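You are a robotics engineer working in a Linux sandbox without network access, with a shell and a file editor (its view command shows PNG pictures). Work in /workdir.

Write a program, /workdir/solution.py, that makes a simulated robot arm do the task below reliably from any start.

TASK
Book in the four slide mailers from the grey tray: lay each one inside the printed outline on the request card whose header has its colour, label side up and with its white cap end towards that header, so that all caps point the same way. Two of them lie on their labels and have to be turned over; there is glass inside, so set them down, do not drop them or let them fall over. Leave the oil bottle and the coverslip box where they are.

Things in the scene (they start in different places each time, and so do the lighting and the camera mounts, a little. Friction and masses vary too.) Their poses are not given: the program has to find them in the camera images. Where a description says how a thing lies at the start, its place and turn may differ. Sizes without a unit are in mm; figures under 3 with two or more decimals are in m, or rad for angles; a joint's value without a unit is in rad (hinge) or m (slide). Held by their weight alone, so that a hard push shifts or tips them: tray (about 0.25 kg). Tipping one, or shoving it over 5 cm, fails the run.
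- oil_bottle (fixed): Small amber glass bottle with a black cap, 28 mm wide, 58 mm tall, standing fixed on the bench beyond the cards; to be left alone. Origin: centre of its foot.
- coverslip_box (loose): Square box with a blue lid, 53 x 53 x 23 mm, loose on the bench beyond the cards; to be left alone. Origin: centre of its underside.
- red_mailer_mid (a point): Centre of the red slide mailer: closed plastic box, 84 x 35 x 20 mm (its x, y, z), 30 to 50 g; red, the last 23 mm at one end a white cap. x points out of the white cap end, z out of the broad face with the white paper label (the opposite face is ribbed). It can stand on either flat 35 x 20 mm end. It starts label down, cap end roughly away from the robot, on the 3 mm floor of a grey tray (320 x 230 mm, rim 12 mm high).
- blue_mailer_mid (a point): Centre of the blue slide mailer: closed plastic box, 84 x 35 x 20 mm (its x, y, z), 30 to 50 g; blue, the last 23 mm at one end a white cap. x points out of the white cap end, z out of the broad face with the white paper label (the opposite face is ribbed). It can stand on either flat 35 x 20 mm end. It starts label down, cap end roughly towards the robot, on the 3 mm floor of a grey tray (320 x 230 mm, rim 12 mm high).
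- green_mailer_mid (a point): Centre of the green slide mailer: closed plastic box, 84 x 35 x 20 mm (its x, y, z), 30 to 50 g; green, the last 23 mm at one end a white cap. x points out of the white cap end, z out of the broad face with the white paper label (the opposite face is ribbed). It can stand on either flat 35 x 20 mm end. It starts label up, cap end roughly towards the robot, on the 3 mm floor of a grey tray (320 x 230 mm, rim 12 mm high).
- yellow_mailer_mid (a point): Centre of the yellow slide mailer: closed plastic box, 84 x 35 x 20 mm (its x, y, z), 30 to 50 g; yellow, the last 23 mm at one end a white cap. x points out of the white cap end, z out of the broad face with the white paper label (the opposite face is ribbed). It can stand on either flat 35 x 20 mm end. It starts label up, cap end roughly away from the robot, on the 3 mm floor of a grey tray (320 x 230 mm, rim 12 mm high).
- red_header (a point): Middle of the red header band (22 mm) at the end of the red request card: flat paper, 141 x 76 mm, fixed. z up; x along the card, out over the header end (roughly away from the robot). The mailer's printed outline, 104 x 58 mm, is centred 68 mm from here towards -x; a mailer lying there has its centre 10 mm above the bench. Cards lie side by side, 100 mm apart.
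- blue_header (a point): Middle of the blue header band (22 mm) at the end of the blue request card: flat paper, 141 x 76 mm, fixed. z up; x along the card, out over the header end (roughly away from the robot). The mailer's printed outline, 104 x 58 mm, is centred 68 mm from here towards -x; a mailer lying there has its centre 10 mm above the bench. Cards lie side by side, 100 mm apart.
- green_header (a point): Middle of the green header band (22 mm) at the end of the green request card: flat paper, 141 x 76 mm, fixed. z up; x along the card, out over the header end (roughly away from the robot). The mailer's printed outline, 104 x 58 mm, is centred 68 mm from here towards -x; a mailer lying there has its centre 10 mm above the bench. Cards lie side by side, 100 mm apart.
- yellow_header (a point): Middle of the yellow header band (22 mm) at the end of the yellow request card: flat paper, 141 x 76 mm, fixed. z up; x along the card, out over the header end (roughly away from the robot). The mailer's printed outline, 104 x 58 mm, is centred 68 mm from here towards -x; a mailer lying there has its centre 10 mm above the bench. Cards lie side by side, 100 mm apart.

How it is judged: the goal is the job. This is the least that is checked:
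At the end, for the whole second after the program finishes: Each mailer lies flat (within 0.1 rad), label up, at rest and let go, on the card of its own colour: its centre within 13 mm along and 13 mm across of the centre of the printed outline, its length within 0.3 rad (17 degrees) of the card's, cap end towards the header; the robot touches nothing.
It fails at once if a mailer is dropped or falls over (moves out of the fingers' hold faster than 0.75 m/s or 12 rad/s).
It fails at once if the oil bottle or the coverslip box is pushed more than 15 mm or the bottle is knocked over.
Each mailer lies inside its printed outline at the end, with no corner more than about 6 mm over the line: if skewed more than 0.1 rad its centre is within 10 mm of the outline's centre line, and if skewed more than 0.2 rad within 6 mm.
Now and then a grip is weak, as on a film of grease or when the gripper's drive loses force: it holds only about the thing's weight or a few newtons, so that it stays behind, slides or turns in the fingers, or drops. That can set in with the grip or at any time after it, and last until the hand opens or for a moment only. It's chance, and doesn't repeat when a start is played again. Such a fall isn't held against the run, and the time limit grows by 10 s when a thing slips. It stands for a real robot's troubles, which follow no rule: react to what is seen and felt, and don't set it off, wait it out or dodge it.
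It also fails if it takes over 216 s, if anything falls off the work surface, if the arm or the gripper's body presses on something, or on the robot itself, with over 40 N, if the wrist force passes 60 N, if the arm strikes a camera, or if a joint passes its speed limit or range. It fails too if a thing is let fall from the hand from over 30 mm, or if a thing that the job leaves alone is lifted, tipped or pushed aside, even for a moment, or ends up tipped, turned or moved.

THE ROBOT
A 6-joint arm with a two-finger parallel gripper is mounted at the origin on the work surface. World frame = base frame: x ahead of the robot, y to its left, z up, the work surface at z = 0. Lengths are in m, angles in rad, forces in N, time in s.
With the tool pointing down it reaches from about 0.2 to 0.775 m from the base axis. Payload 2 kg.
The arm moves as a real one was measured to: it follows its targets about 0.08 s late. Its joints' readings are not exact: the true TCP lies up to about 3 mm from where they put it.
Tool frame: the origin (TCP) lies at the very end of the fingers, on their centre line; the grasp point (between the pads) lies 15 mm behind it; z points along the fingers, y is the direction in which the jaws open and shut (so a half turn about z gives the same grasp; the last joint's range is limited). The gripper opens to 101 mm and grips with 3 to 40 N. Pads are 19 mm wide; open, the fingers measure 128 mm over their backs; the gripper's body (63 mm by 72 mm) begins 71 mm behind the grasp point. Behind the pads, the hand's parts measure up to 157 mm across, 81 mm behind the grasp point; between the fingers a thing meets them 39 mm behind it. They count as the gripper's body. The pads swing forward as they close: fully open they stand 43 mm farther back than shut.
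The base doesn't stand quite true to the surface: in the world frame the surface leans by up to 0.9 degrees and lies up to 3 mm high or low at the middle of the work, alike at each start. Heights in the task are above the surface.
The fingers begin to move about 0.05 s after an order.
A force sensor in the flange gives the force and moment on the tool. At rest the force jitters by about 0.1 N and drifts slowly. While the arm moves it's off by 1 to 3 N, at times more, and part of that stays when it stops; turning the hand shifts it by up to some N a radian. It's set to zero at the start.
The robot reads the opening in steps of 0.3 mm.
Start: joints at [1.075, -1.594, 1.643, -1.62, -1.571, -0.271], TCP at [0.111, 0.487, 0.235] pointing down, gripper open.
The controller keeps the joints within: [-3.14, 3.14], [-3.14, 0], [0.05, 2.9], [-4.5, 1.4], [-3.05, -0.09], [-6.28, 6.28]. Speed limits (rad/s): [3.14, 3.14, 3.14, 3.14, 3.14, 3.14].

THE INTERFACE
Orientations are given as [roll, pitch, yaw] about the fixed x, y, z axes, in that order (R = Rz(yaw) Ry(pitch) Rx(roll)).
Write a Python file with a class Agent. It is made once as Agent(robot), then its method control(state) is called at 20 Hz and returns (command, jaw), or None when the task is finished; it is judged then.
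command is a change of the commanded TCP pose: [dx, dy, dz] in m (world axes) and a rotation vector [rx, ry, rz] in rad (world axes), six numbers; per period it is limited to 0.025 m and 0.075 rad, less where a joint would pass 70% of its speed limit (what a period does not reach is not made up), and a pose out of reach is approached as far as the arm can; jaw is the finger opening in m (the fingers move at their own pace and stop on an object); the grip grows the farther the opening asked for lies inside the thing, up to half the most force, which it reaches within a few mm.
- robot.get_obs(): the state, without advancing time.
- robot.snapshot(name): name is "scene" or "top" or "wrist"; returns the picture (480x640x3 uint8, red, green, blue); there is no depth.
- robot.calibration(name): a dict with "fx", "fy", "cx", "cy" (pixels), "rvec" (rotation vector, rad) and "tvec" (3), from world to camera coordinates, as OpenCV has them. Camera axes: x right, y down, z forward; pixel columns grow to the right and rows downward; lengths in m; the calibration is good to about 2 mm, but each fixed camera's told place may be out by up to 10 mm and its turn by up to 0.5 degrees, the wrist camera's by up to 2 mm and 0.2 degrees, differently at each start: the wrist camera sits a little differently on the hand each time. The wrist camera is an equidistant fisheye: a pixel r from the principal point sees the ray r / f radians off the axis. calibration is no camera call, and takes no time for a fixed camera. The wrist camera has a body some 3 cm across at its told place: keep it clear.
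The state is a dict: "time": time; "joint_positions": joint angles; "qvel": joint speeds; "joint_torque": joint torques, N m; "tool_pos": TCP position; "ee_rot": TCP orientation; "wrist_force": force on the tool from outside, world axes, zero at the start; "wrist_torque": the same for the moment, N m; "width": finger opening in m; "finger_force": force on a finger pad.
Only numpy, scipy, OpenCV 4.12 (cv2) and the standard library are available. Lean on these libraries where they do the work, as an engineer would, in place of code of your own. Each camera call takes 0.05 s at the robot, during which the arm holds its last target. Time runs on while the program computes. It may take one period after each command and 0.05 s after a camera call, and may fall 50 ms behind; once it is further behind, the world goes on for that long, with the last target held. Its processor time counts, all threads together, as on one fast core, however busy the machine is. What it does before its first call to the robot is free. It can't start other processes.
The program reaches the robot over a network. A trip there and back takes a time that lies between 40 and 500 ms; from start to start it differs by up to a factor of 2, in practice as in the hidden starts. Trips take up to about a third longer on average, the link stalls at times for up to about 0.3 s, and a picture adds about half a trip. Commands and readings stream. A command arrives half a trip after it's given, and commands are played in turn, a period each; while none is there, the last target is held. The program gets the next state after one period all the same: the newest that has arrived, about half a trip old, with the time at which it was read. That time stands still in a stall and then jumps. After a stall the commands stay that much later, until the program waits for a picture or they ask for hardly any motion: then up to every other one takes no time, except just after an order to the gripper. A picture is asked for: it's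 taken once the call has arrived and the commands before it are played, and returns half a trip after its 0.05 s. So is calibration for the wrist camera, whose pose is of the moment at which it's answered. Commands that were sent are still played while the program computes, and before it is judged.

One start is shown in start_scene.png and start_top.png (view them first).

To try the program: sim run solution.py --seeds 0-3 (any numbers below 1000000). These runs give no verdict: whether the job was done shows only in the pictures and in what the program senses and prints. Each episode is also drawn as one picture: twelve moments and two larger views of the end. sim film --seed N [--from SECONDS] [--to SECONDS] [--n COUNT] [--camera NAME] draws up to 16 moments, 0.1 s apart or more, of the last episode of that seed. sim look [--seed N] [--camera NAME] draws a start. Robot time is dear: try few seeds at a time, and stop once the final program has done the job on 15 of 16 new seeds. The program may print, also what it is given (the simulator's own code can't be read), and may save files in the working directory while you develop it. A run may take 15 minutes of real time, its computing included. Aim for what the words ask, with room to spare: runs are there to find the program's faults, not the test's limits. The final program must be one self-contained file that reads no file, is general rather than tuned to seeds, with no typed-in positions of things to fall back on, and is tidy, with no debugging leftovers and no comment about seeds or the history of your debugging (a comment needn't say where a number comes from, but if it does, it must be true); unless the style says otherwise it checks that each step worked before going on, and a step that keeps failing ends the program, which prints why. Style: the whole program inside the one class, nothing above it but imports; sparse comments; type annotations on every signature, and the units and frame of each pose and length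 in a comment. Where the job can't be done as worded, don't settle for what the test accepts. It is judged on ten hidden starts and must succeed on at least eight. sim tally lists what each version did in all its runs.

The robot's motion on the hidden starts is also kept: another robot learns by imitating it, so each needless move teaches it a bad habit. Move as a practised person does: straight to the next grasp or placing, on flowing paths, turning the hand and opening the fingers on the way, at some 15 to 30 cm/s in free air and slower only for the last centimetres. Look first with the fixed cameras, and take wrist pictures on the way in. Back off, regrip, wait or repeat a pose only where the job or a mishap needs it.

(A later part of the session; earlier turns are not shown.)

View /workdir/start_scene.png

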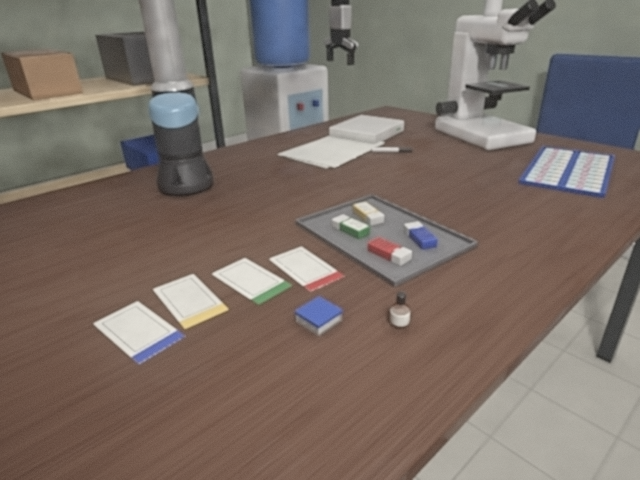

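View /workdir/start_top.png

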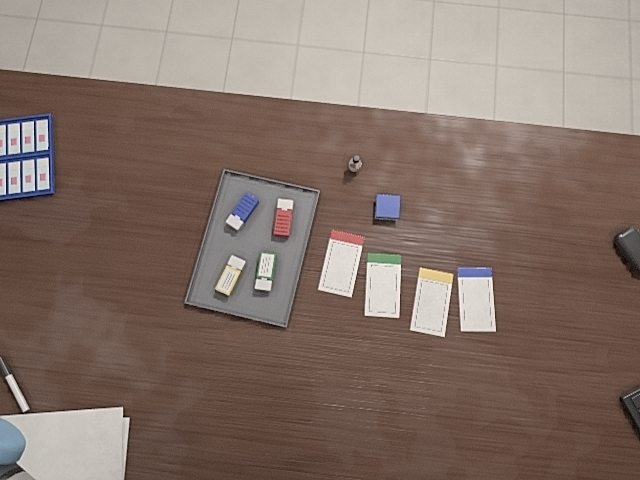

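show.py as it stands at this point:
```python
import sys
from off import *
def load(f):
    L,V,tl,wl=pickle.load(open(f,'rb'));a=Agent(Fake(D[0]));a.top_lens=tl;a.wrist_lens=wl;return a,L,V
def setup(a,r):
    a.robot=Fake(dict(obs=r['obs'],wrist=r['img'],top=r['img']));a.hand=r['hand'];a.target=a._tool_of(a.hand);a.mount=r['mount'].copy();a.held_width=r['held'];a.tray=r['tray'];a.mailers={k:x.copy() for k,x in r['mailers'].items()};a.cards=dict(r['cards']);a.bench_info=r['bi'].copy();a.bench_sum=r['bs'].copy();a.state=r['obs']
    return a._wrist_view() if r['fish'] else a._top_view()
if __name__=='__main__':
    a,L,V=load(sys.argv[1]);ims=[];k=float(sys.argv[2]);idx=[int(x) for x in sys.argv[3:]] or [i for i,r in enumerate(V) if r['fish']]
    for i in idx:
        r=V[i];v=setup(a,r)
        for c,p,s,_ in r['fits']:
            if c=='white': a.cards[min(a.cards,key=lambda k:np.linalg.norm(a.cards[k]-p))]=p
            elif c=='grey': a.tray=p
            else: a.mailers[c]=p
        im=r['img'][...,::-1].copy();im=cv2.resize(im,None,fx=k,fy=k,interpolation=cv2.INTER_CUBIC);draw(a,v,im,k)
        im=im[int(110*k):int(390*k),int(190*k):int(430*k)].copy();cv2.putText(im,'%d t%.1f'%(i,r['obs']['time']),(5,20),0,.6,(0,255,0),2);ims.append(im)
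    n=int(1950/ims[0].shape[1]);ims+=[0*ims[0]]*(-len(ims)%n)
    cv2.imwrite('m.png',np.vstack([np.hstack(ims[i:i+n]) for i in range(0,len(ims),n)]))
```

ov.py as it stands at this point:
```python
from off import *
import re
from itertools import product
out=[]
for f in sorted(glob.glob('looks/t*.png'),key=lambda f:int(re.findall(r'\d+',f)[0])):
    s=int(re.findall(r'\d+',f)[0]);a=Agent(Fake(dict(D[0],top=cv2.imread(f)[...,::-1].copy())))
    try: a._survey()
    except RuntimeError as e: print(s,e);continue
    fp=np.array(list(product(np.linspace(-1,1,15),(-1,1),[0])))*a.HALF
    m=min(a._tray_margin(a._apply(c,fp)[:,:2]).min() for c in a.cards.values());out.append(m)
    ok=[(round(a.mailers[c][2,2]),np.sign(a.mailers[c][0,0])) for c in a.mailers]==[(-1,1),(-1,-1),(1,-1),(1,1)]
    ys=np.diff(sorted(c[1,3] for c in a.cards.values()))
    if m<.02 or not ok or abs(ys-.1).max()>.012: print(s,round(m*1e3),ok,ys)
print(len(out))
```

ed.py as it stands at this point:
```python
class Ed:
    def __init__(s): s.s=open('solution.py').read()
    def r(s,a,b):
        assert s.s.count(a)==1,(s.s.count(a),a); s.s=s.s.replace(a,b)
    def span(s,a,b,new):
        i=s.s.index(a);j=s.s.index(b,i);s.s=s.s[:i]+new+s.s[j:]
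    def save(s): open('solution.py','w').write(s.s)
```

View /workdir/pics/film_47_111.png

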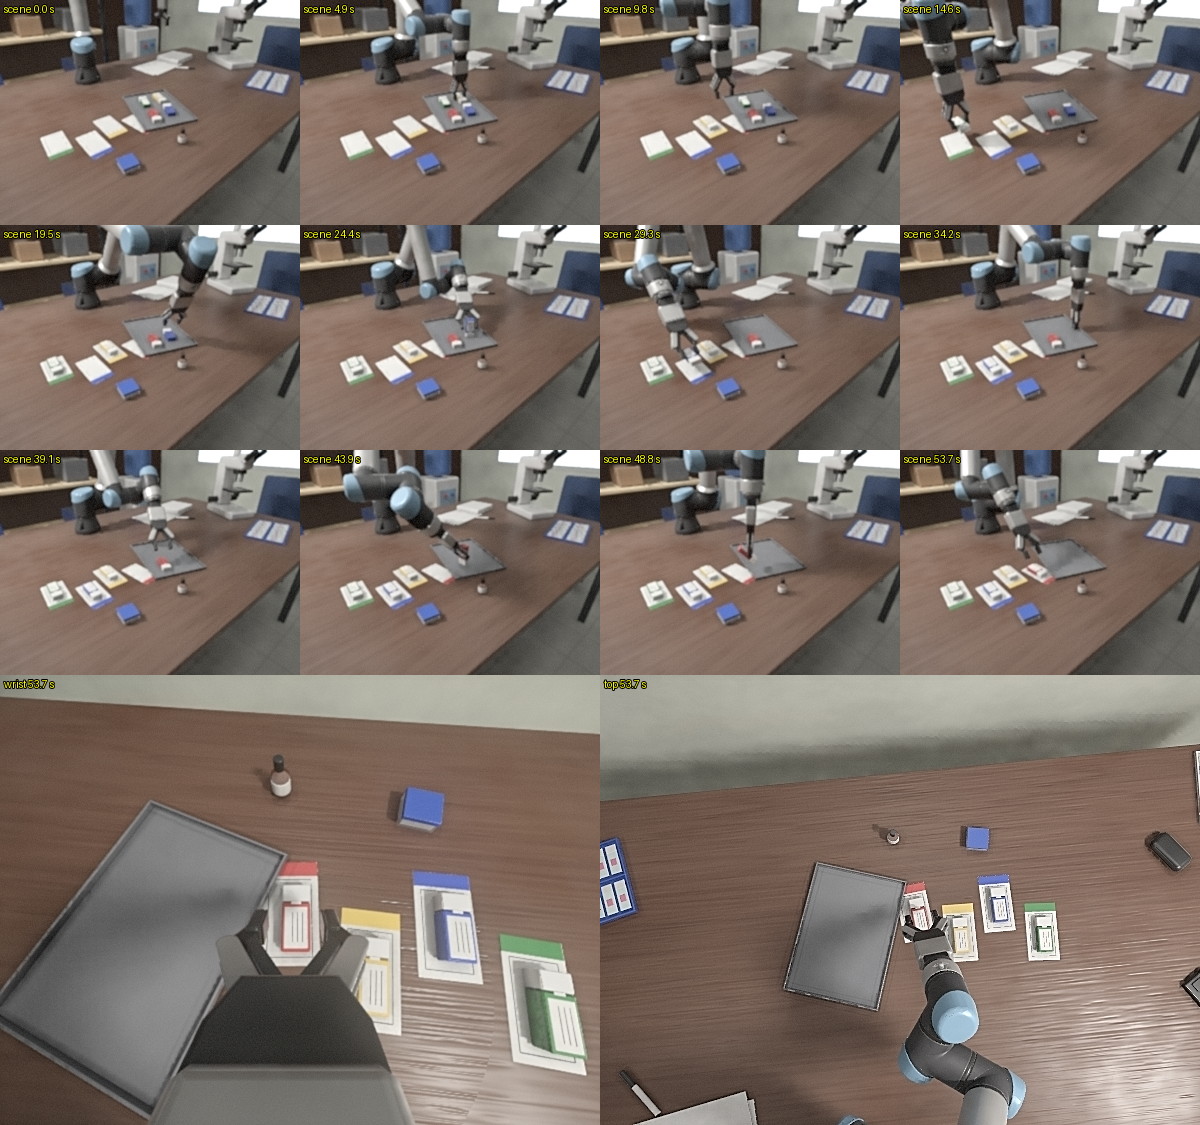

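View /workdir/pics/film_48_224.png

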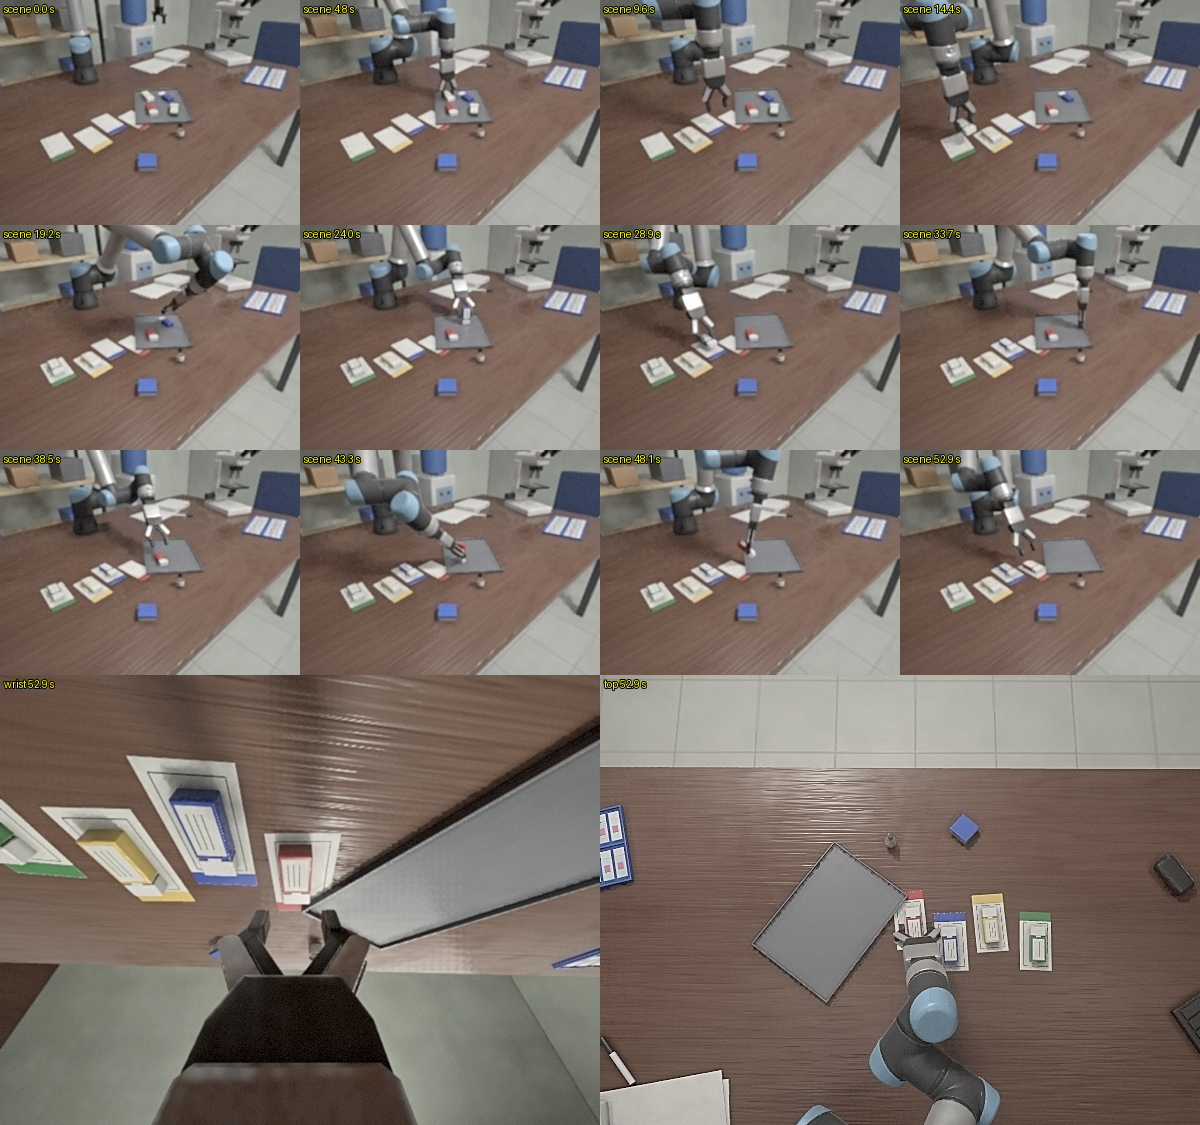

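```bash
cd /workdir && cat > ev8.py <<'EOF'
from show import *
for f in ('r35747','r26417'):
    a,L,V=load(f'data/{f}.pkl');fin=V[-2]
    for i,r in enumerate(V):
        if not r['fish'] or r['obs']['time']<35: continue
        v=setup(a,r);a.tray=fin['tray'];v=a._without(v,[a._tray_box(),*map(a._mailer_box,a.mailers.values())]);b=a.cards['red']
        o=a._apply(b,a._edges('white',v['eye'])[0][:,0]);sh=1-a._sample(v['hidden'],a._project(v,o)[None],1.).mean();ray=v['eye']-b[:3,3]
        st=b.copy();st[2,3]=a._bench(b[:2,3]);p,s=a._fit(v,'white',st,np.eye(3),[.008,.008,.002,.005,.005,.02],14)
        print(f,round(r['obs']['time'],1),round(sh,2),round(np.linalg.norm(ray),2),round(ray[2],2),round(s,2),(p-b)[:3,3]*1e3,round(p[1,0]-b[1,0],3))
EOF
python ev8.py; python ov.py | awk '$3!="True"'
```

```text
r35747 37.2 0.19 0.39 0.29 0.88 [-0.605  3.398 -0.798] 0.004
r35747 39.4 0.75 0.27 0.12 0.96 [-2.389  3.793 -0.502] -0.001
r35747 43.4 0.0 0.26 0.26 0.0 [ 0.     0.    -1.568] 0.0
r35747 46.7 0.26 0.31 0.07 0.75 [ 0.054 -1.619 -1.145] -0.002
r35747 49.9 0.21 0.25 0.25 0.9 [ 6.351  1.848 -1.458] -0.0
r35747 51.2 0.25 0.2 0.2 0.9 [ 1.705  1.861 -1.438] 0.002
r26417 36.3 0.18 0.4 0.29 0.0 [ 0.    0.   -1.48] 0.0
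r26417 38.4 0.76 0.29 0.25 0.95 [-1.605 -2.23   0.105] -0.014
r26417 42.2 0.33 0.15 0.13 0.9 [-0.374  1.438 -1.358] 0.009
r26417 45.9 0.76 0.3 0.2 0.95 [ 0.047 -1.043  1.352] -0.002
r26417 49.2 0.79 0.23 0.15 0.64 [-1.615 -0.04  -2.987] 0.003
r26417 50.5 0.54 0.2 0.11 0.93 [-0.401  0.685 -0.397] 0.006
157
```

```bash
cd /workdir && python - <<'EOF'
from ed import Ed
e=Ed()
e.r("min(0.42, 2 * ray[2])","min(0.42, (2.6 if other == colour else 2) * ray[2])")
e.r("""            options = np.array(list(product((0, 0.02, -0.02, 0.04, -0.04), (0, np.pi))))""","""            options = np.array(list(product((0, 0.02, -0.02, 0.04, -0.04), (0, np.pi))))""")
e.r("""            away = before[:3, 1] * np.sign((before - card)[:3, 3] @ before[:3, 1])
""","""            away = before[:3, 1] * np.sign((before - card)[:3, 3] @ before[:3, 1])  # unit vector, world frame
""")
e.r("""gap - self.PAD) * away[:2]
""","""gap - self.PAD) * away[:2]  # a spot
""")
e.save()
EOF
awk 'length>120' solution.py; sim run solution.py --seeds 120-123
```

```text
seed 120: ran (50.6 s, 1.06 s of it while the program computed)
  peaks (forces smoothed over 0.04 s; joint_speed as a share of its limit): {'wrist_N': 14.2, 'joint_speed': 0.57}
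  printed:
    The red mailer has shifted in the fingers
    All four mailers are booked in
seed 121: ran (48.17 s, 0.59 s of it while the program computed)
  peaks (forces smoothed over 0.04 s; joint_speed as a share of its limit): {'wrist_N': 14.11, 'joint_speed': 0.58}
  printed:
    All four mailers are booked in
seed 122: ran (53.17 s, 0.91 s of it while the program computed)
  peaks (forces smoothed over 0.04 s; joint_speed as a share of its limit): {'wrist_N': 15.77, 'joint_speed': 0.57}
  printed:
    All four mailers are booked in
seed 123: ran (51.85 s, 0.58 s of it while the program computed)
  peaks (forces smoothed over 0.04 s; joint_speed as a share of its limit): {'wrist_N': 14.31, 'joint_speed': 0.58}
  printed:
    All four mailers are booked in
seed 120 drawn, picture: /workdir/pics/film_52_120.png
seed 121 drawn, picture: /workdir/pics/film_52_121.png
seed 122 drawn, picture: /workdir/pics/film_52_122.png
seed 123 drawn, picture: /workdir/pics/film_52_123.png
4 run
```

View /workdir/pics/film_52_120.png

View /workdir/pics/film_52_121.png

View /workdir/pics/film_52_122.png

View /workdir/pics/film_52_123.png

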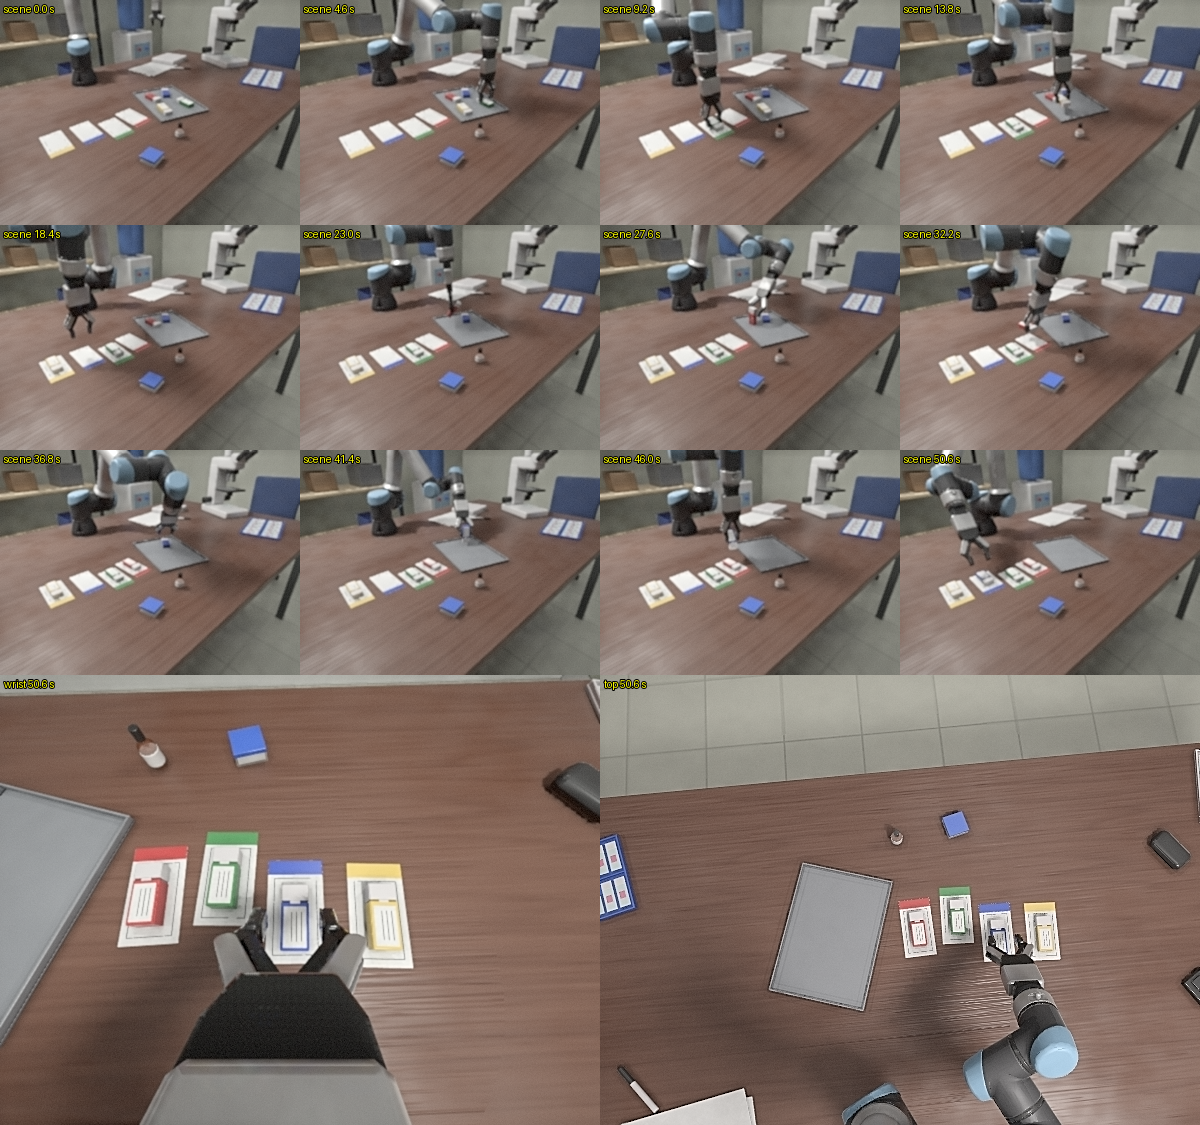

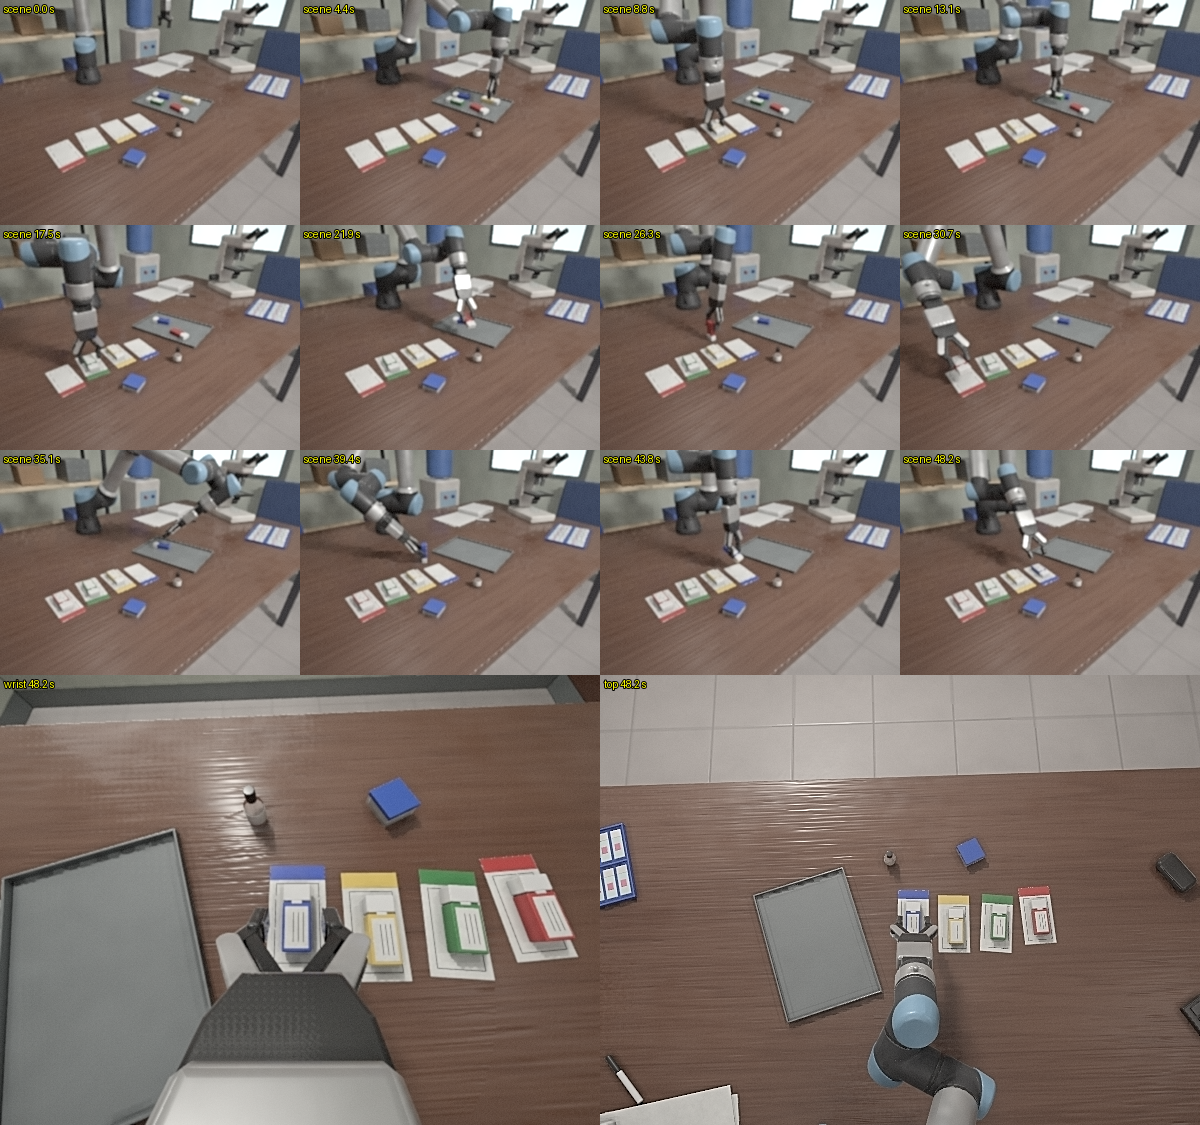

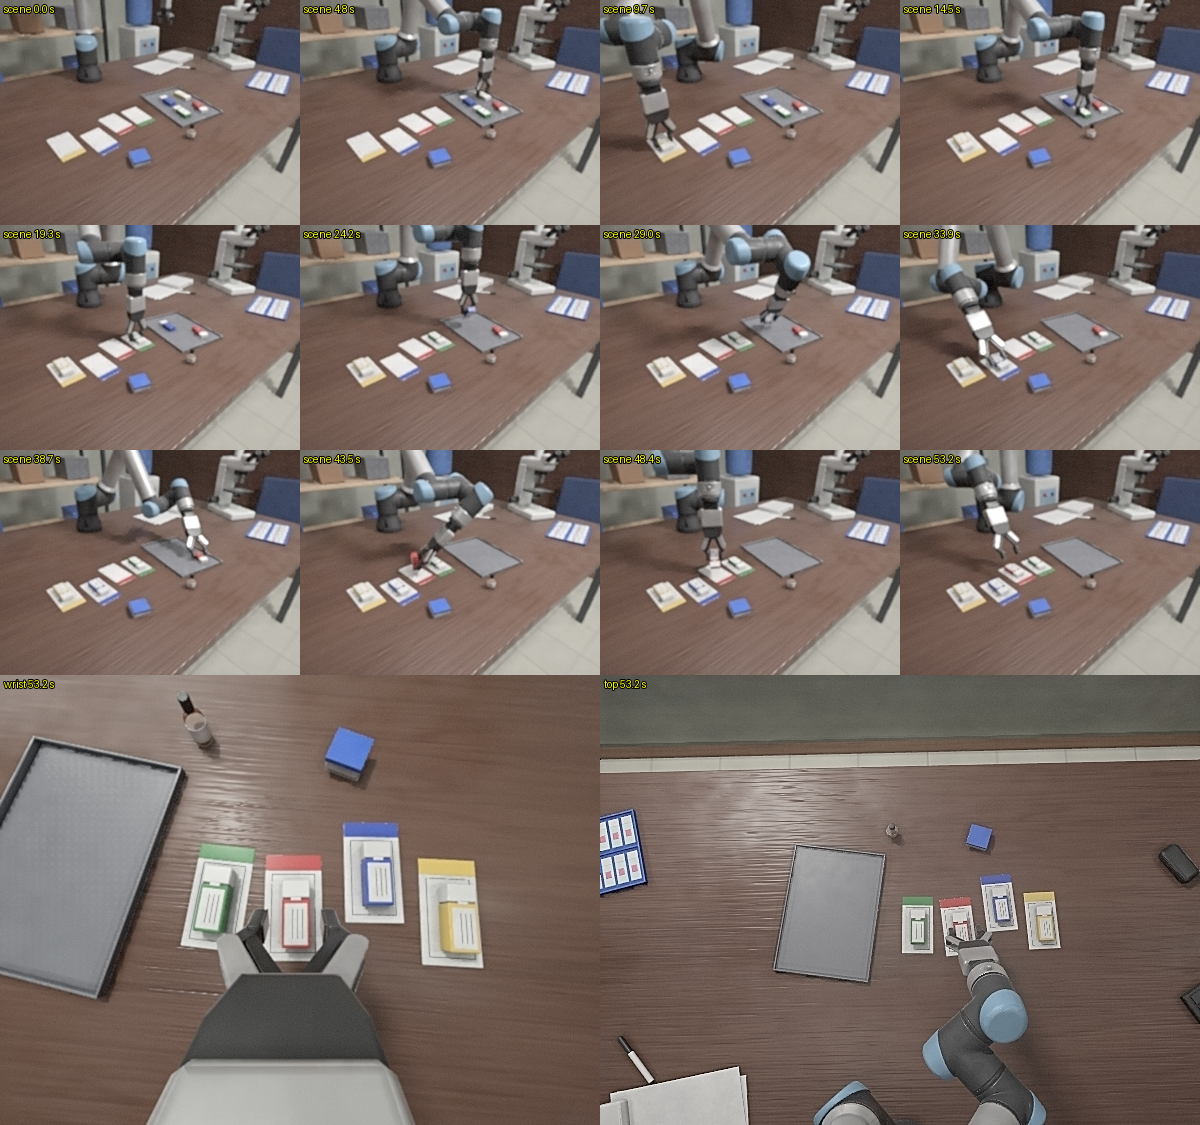

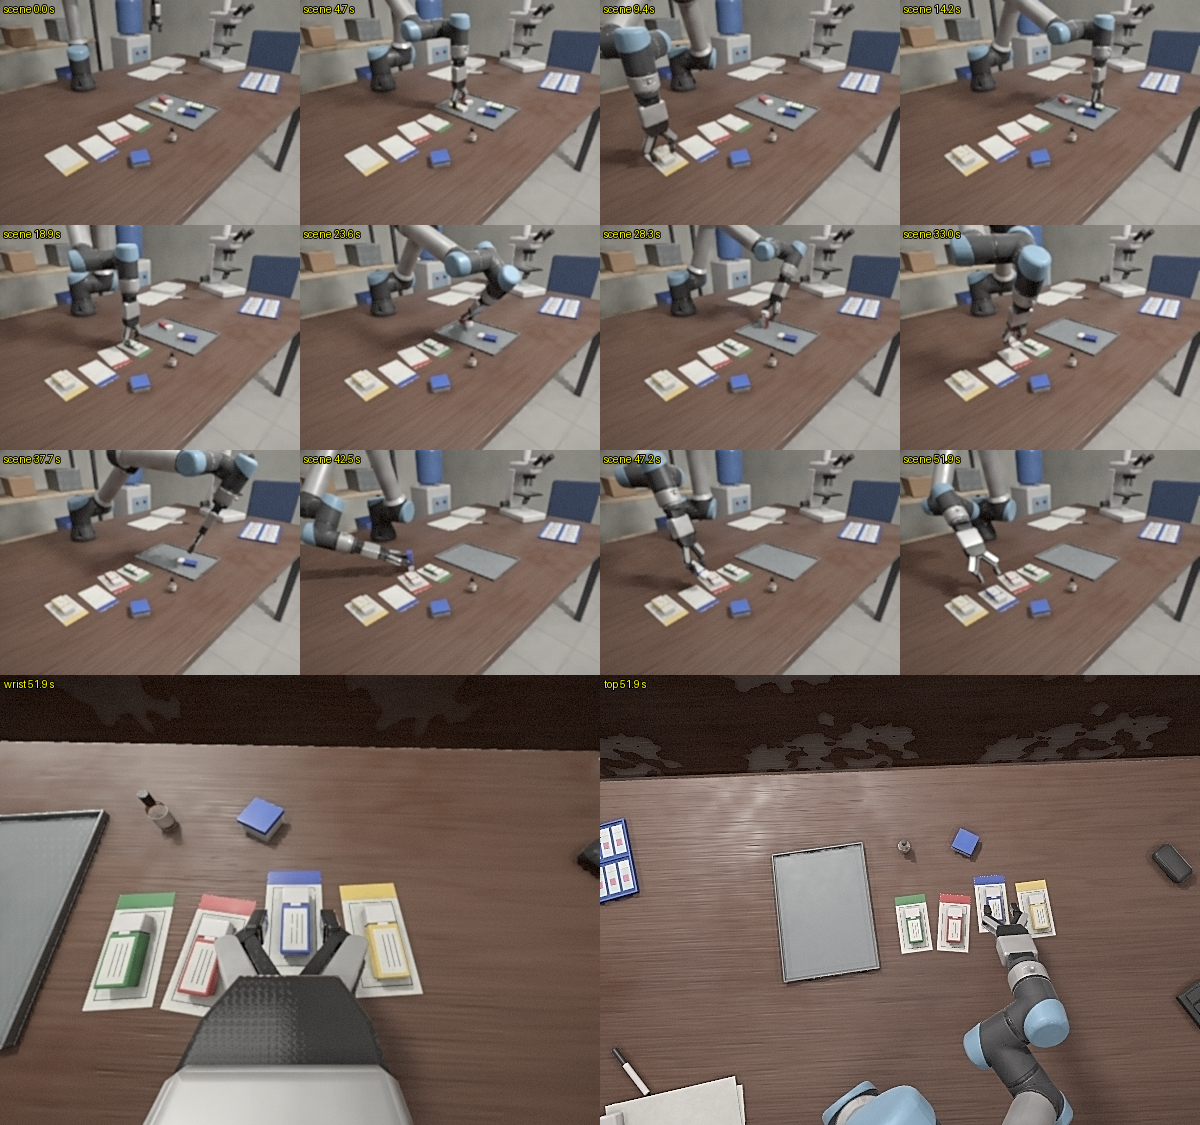

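```bash
cd /workdir && sim film --seed 120 --from 21 --to 28.5 --n 16 --camera wrist; sim run solution.py --seeds 124-127
```

```text
picture: /workdir/pics/part_9_120.png
seed 124: stopped at 56.20 s: the force at the wrist passed 60 N (56.2 s, 2.32 s of it while the program computed)
  peaks (forces smoothed over 0.04 s; joint_speed as a share of its limit): {'wrist_N': 60.8, 'joint_speed': 0.7}
  printed:
    The blue mailer has shifted in the fingers
    The blue mailer is not where it was expected; looking for it
    The red mailer is not where it was expected; looking for it
seed 125: ran (49.12 s, 0.62 s of it while the program computed)
  peaks (forces smoothed over 0.04 s; joint_speed as a share of its limit): {'wrist_N': 15.41, 'joint_speed': 0.57}
  printed:
    All four mailers are booked in
seed 126: ran (59.7 s, 1.38 s of it while the program computed)
  peaks (forces smoothed over 0.04 s; joint_speed as a share of its limit): {'wrist_N': 14.68, 'joint_speed': 0.58}
  printed:
    The yellow mailer does not lie where it was put; looking for it
    The red mailer slipped out of the fingers; looking for it
    All four mailers are booked in
seed 127: ran (48.04 s, 0.77 s of it while the program computed)
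  peaks (forces smoothed over 0.04 s; joint_speed as a share of its limit): {'wrist_N': 14.61, 'joint_speed': 0.58}
  printed:
    The red mailer has shifted in the fingers
    The red mailer has shifted in the fingers
    All four mailers are booked in
seed 124 drawn, picture: /workdir/pics/film_56_124.png
seed 125 drawn, picture: /workdir/pics/film_56_125.png
seed 126 drawn, picture: /workdir/pics/film_56_126.png
seed 127 drawn, picture: /workdir/pics/film_56_127.png
4 run
```

View /workdir/pics/part_9_120.png

View /workdir/pics/film_56_124.png

View /workdir/pics/film_56_125.png

View /workdir/pics/film_56_126.png

View /workdir/pics/film_56_127.png

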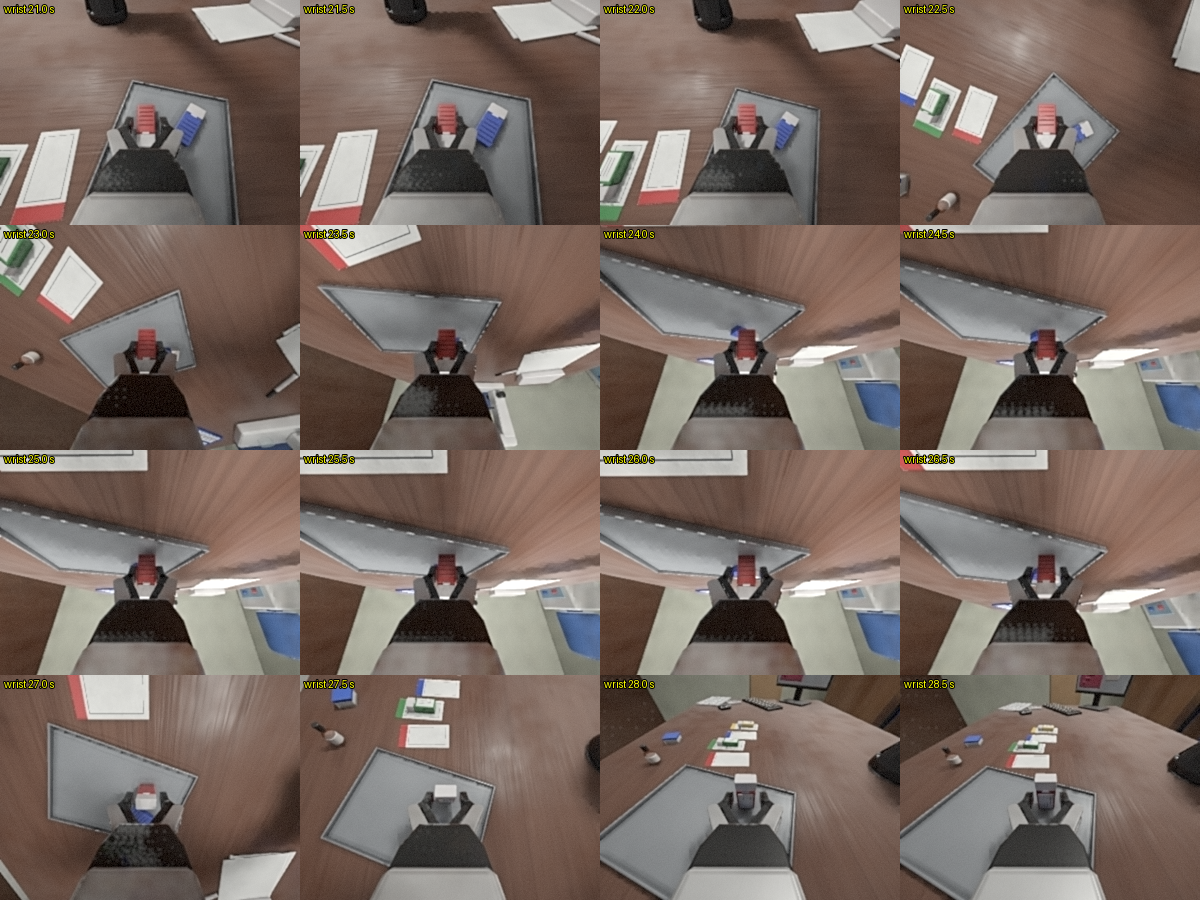

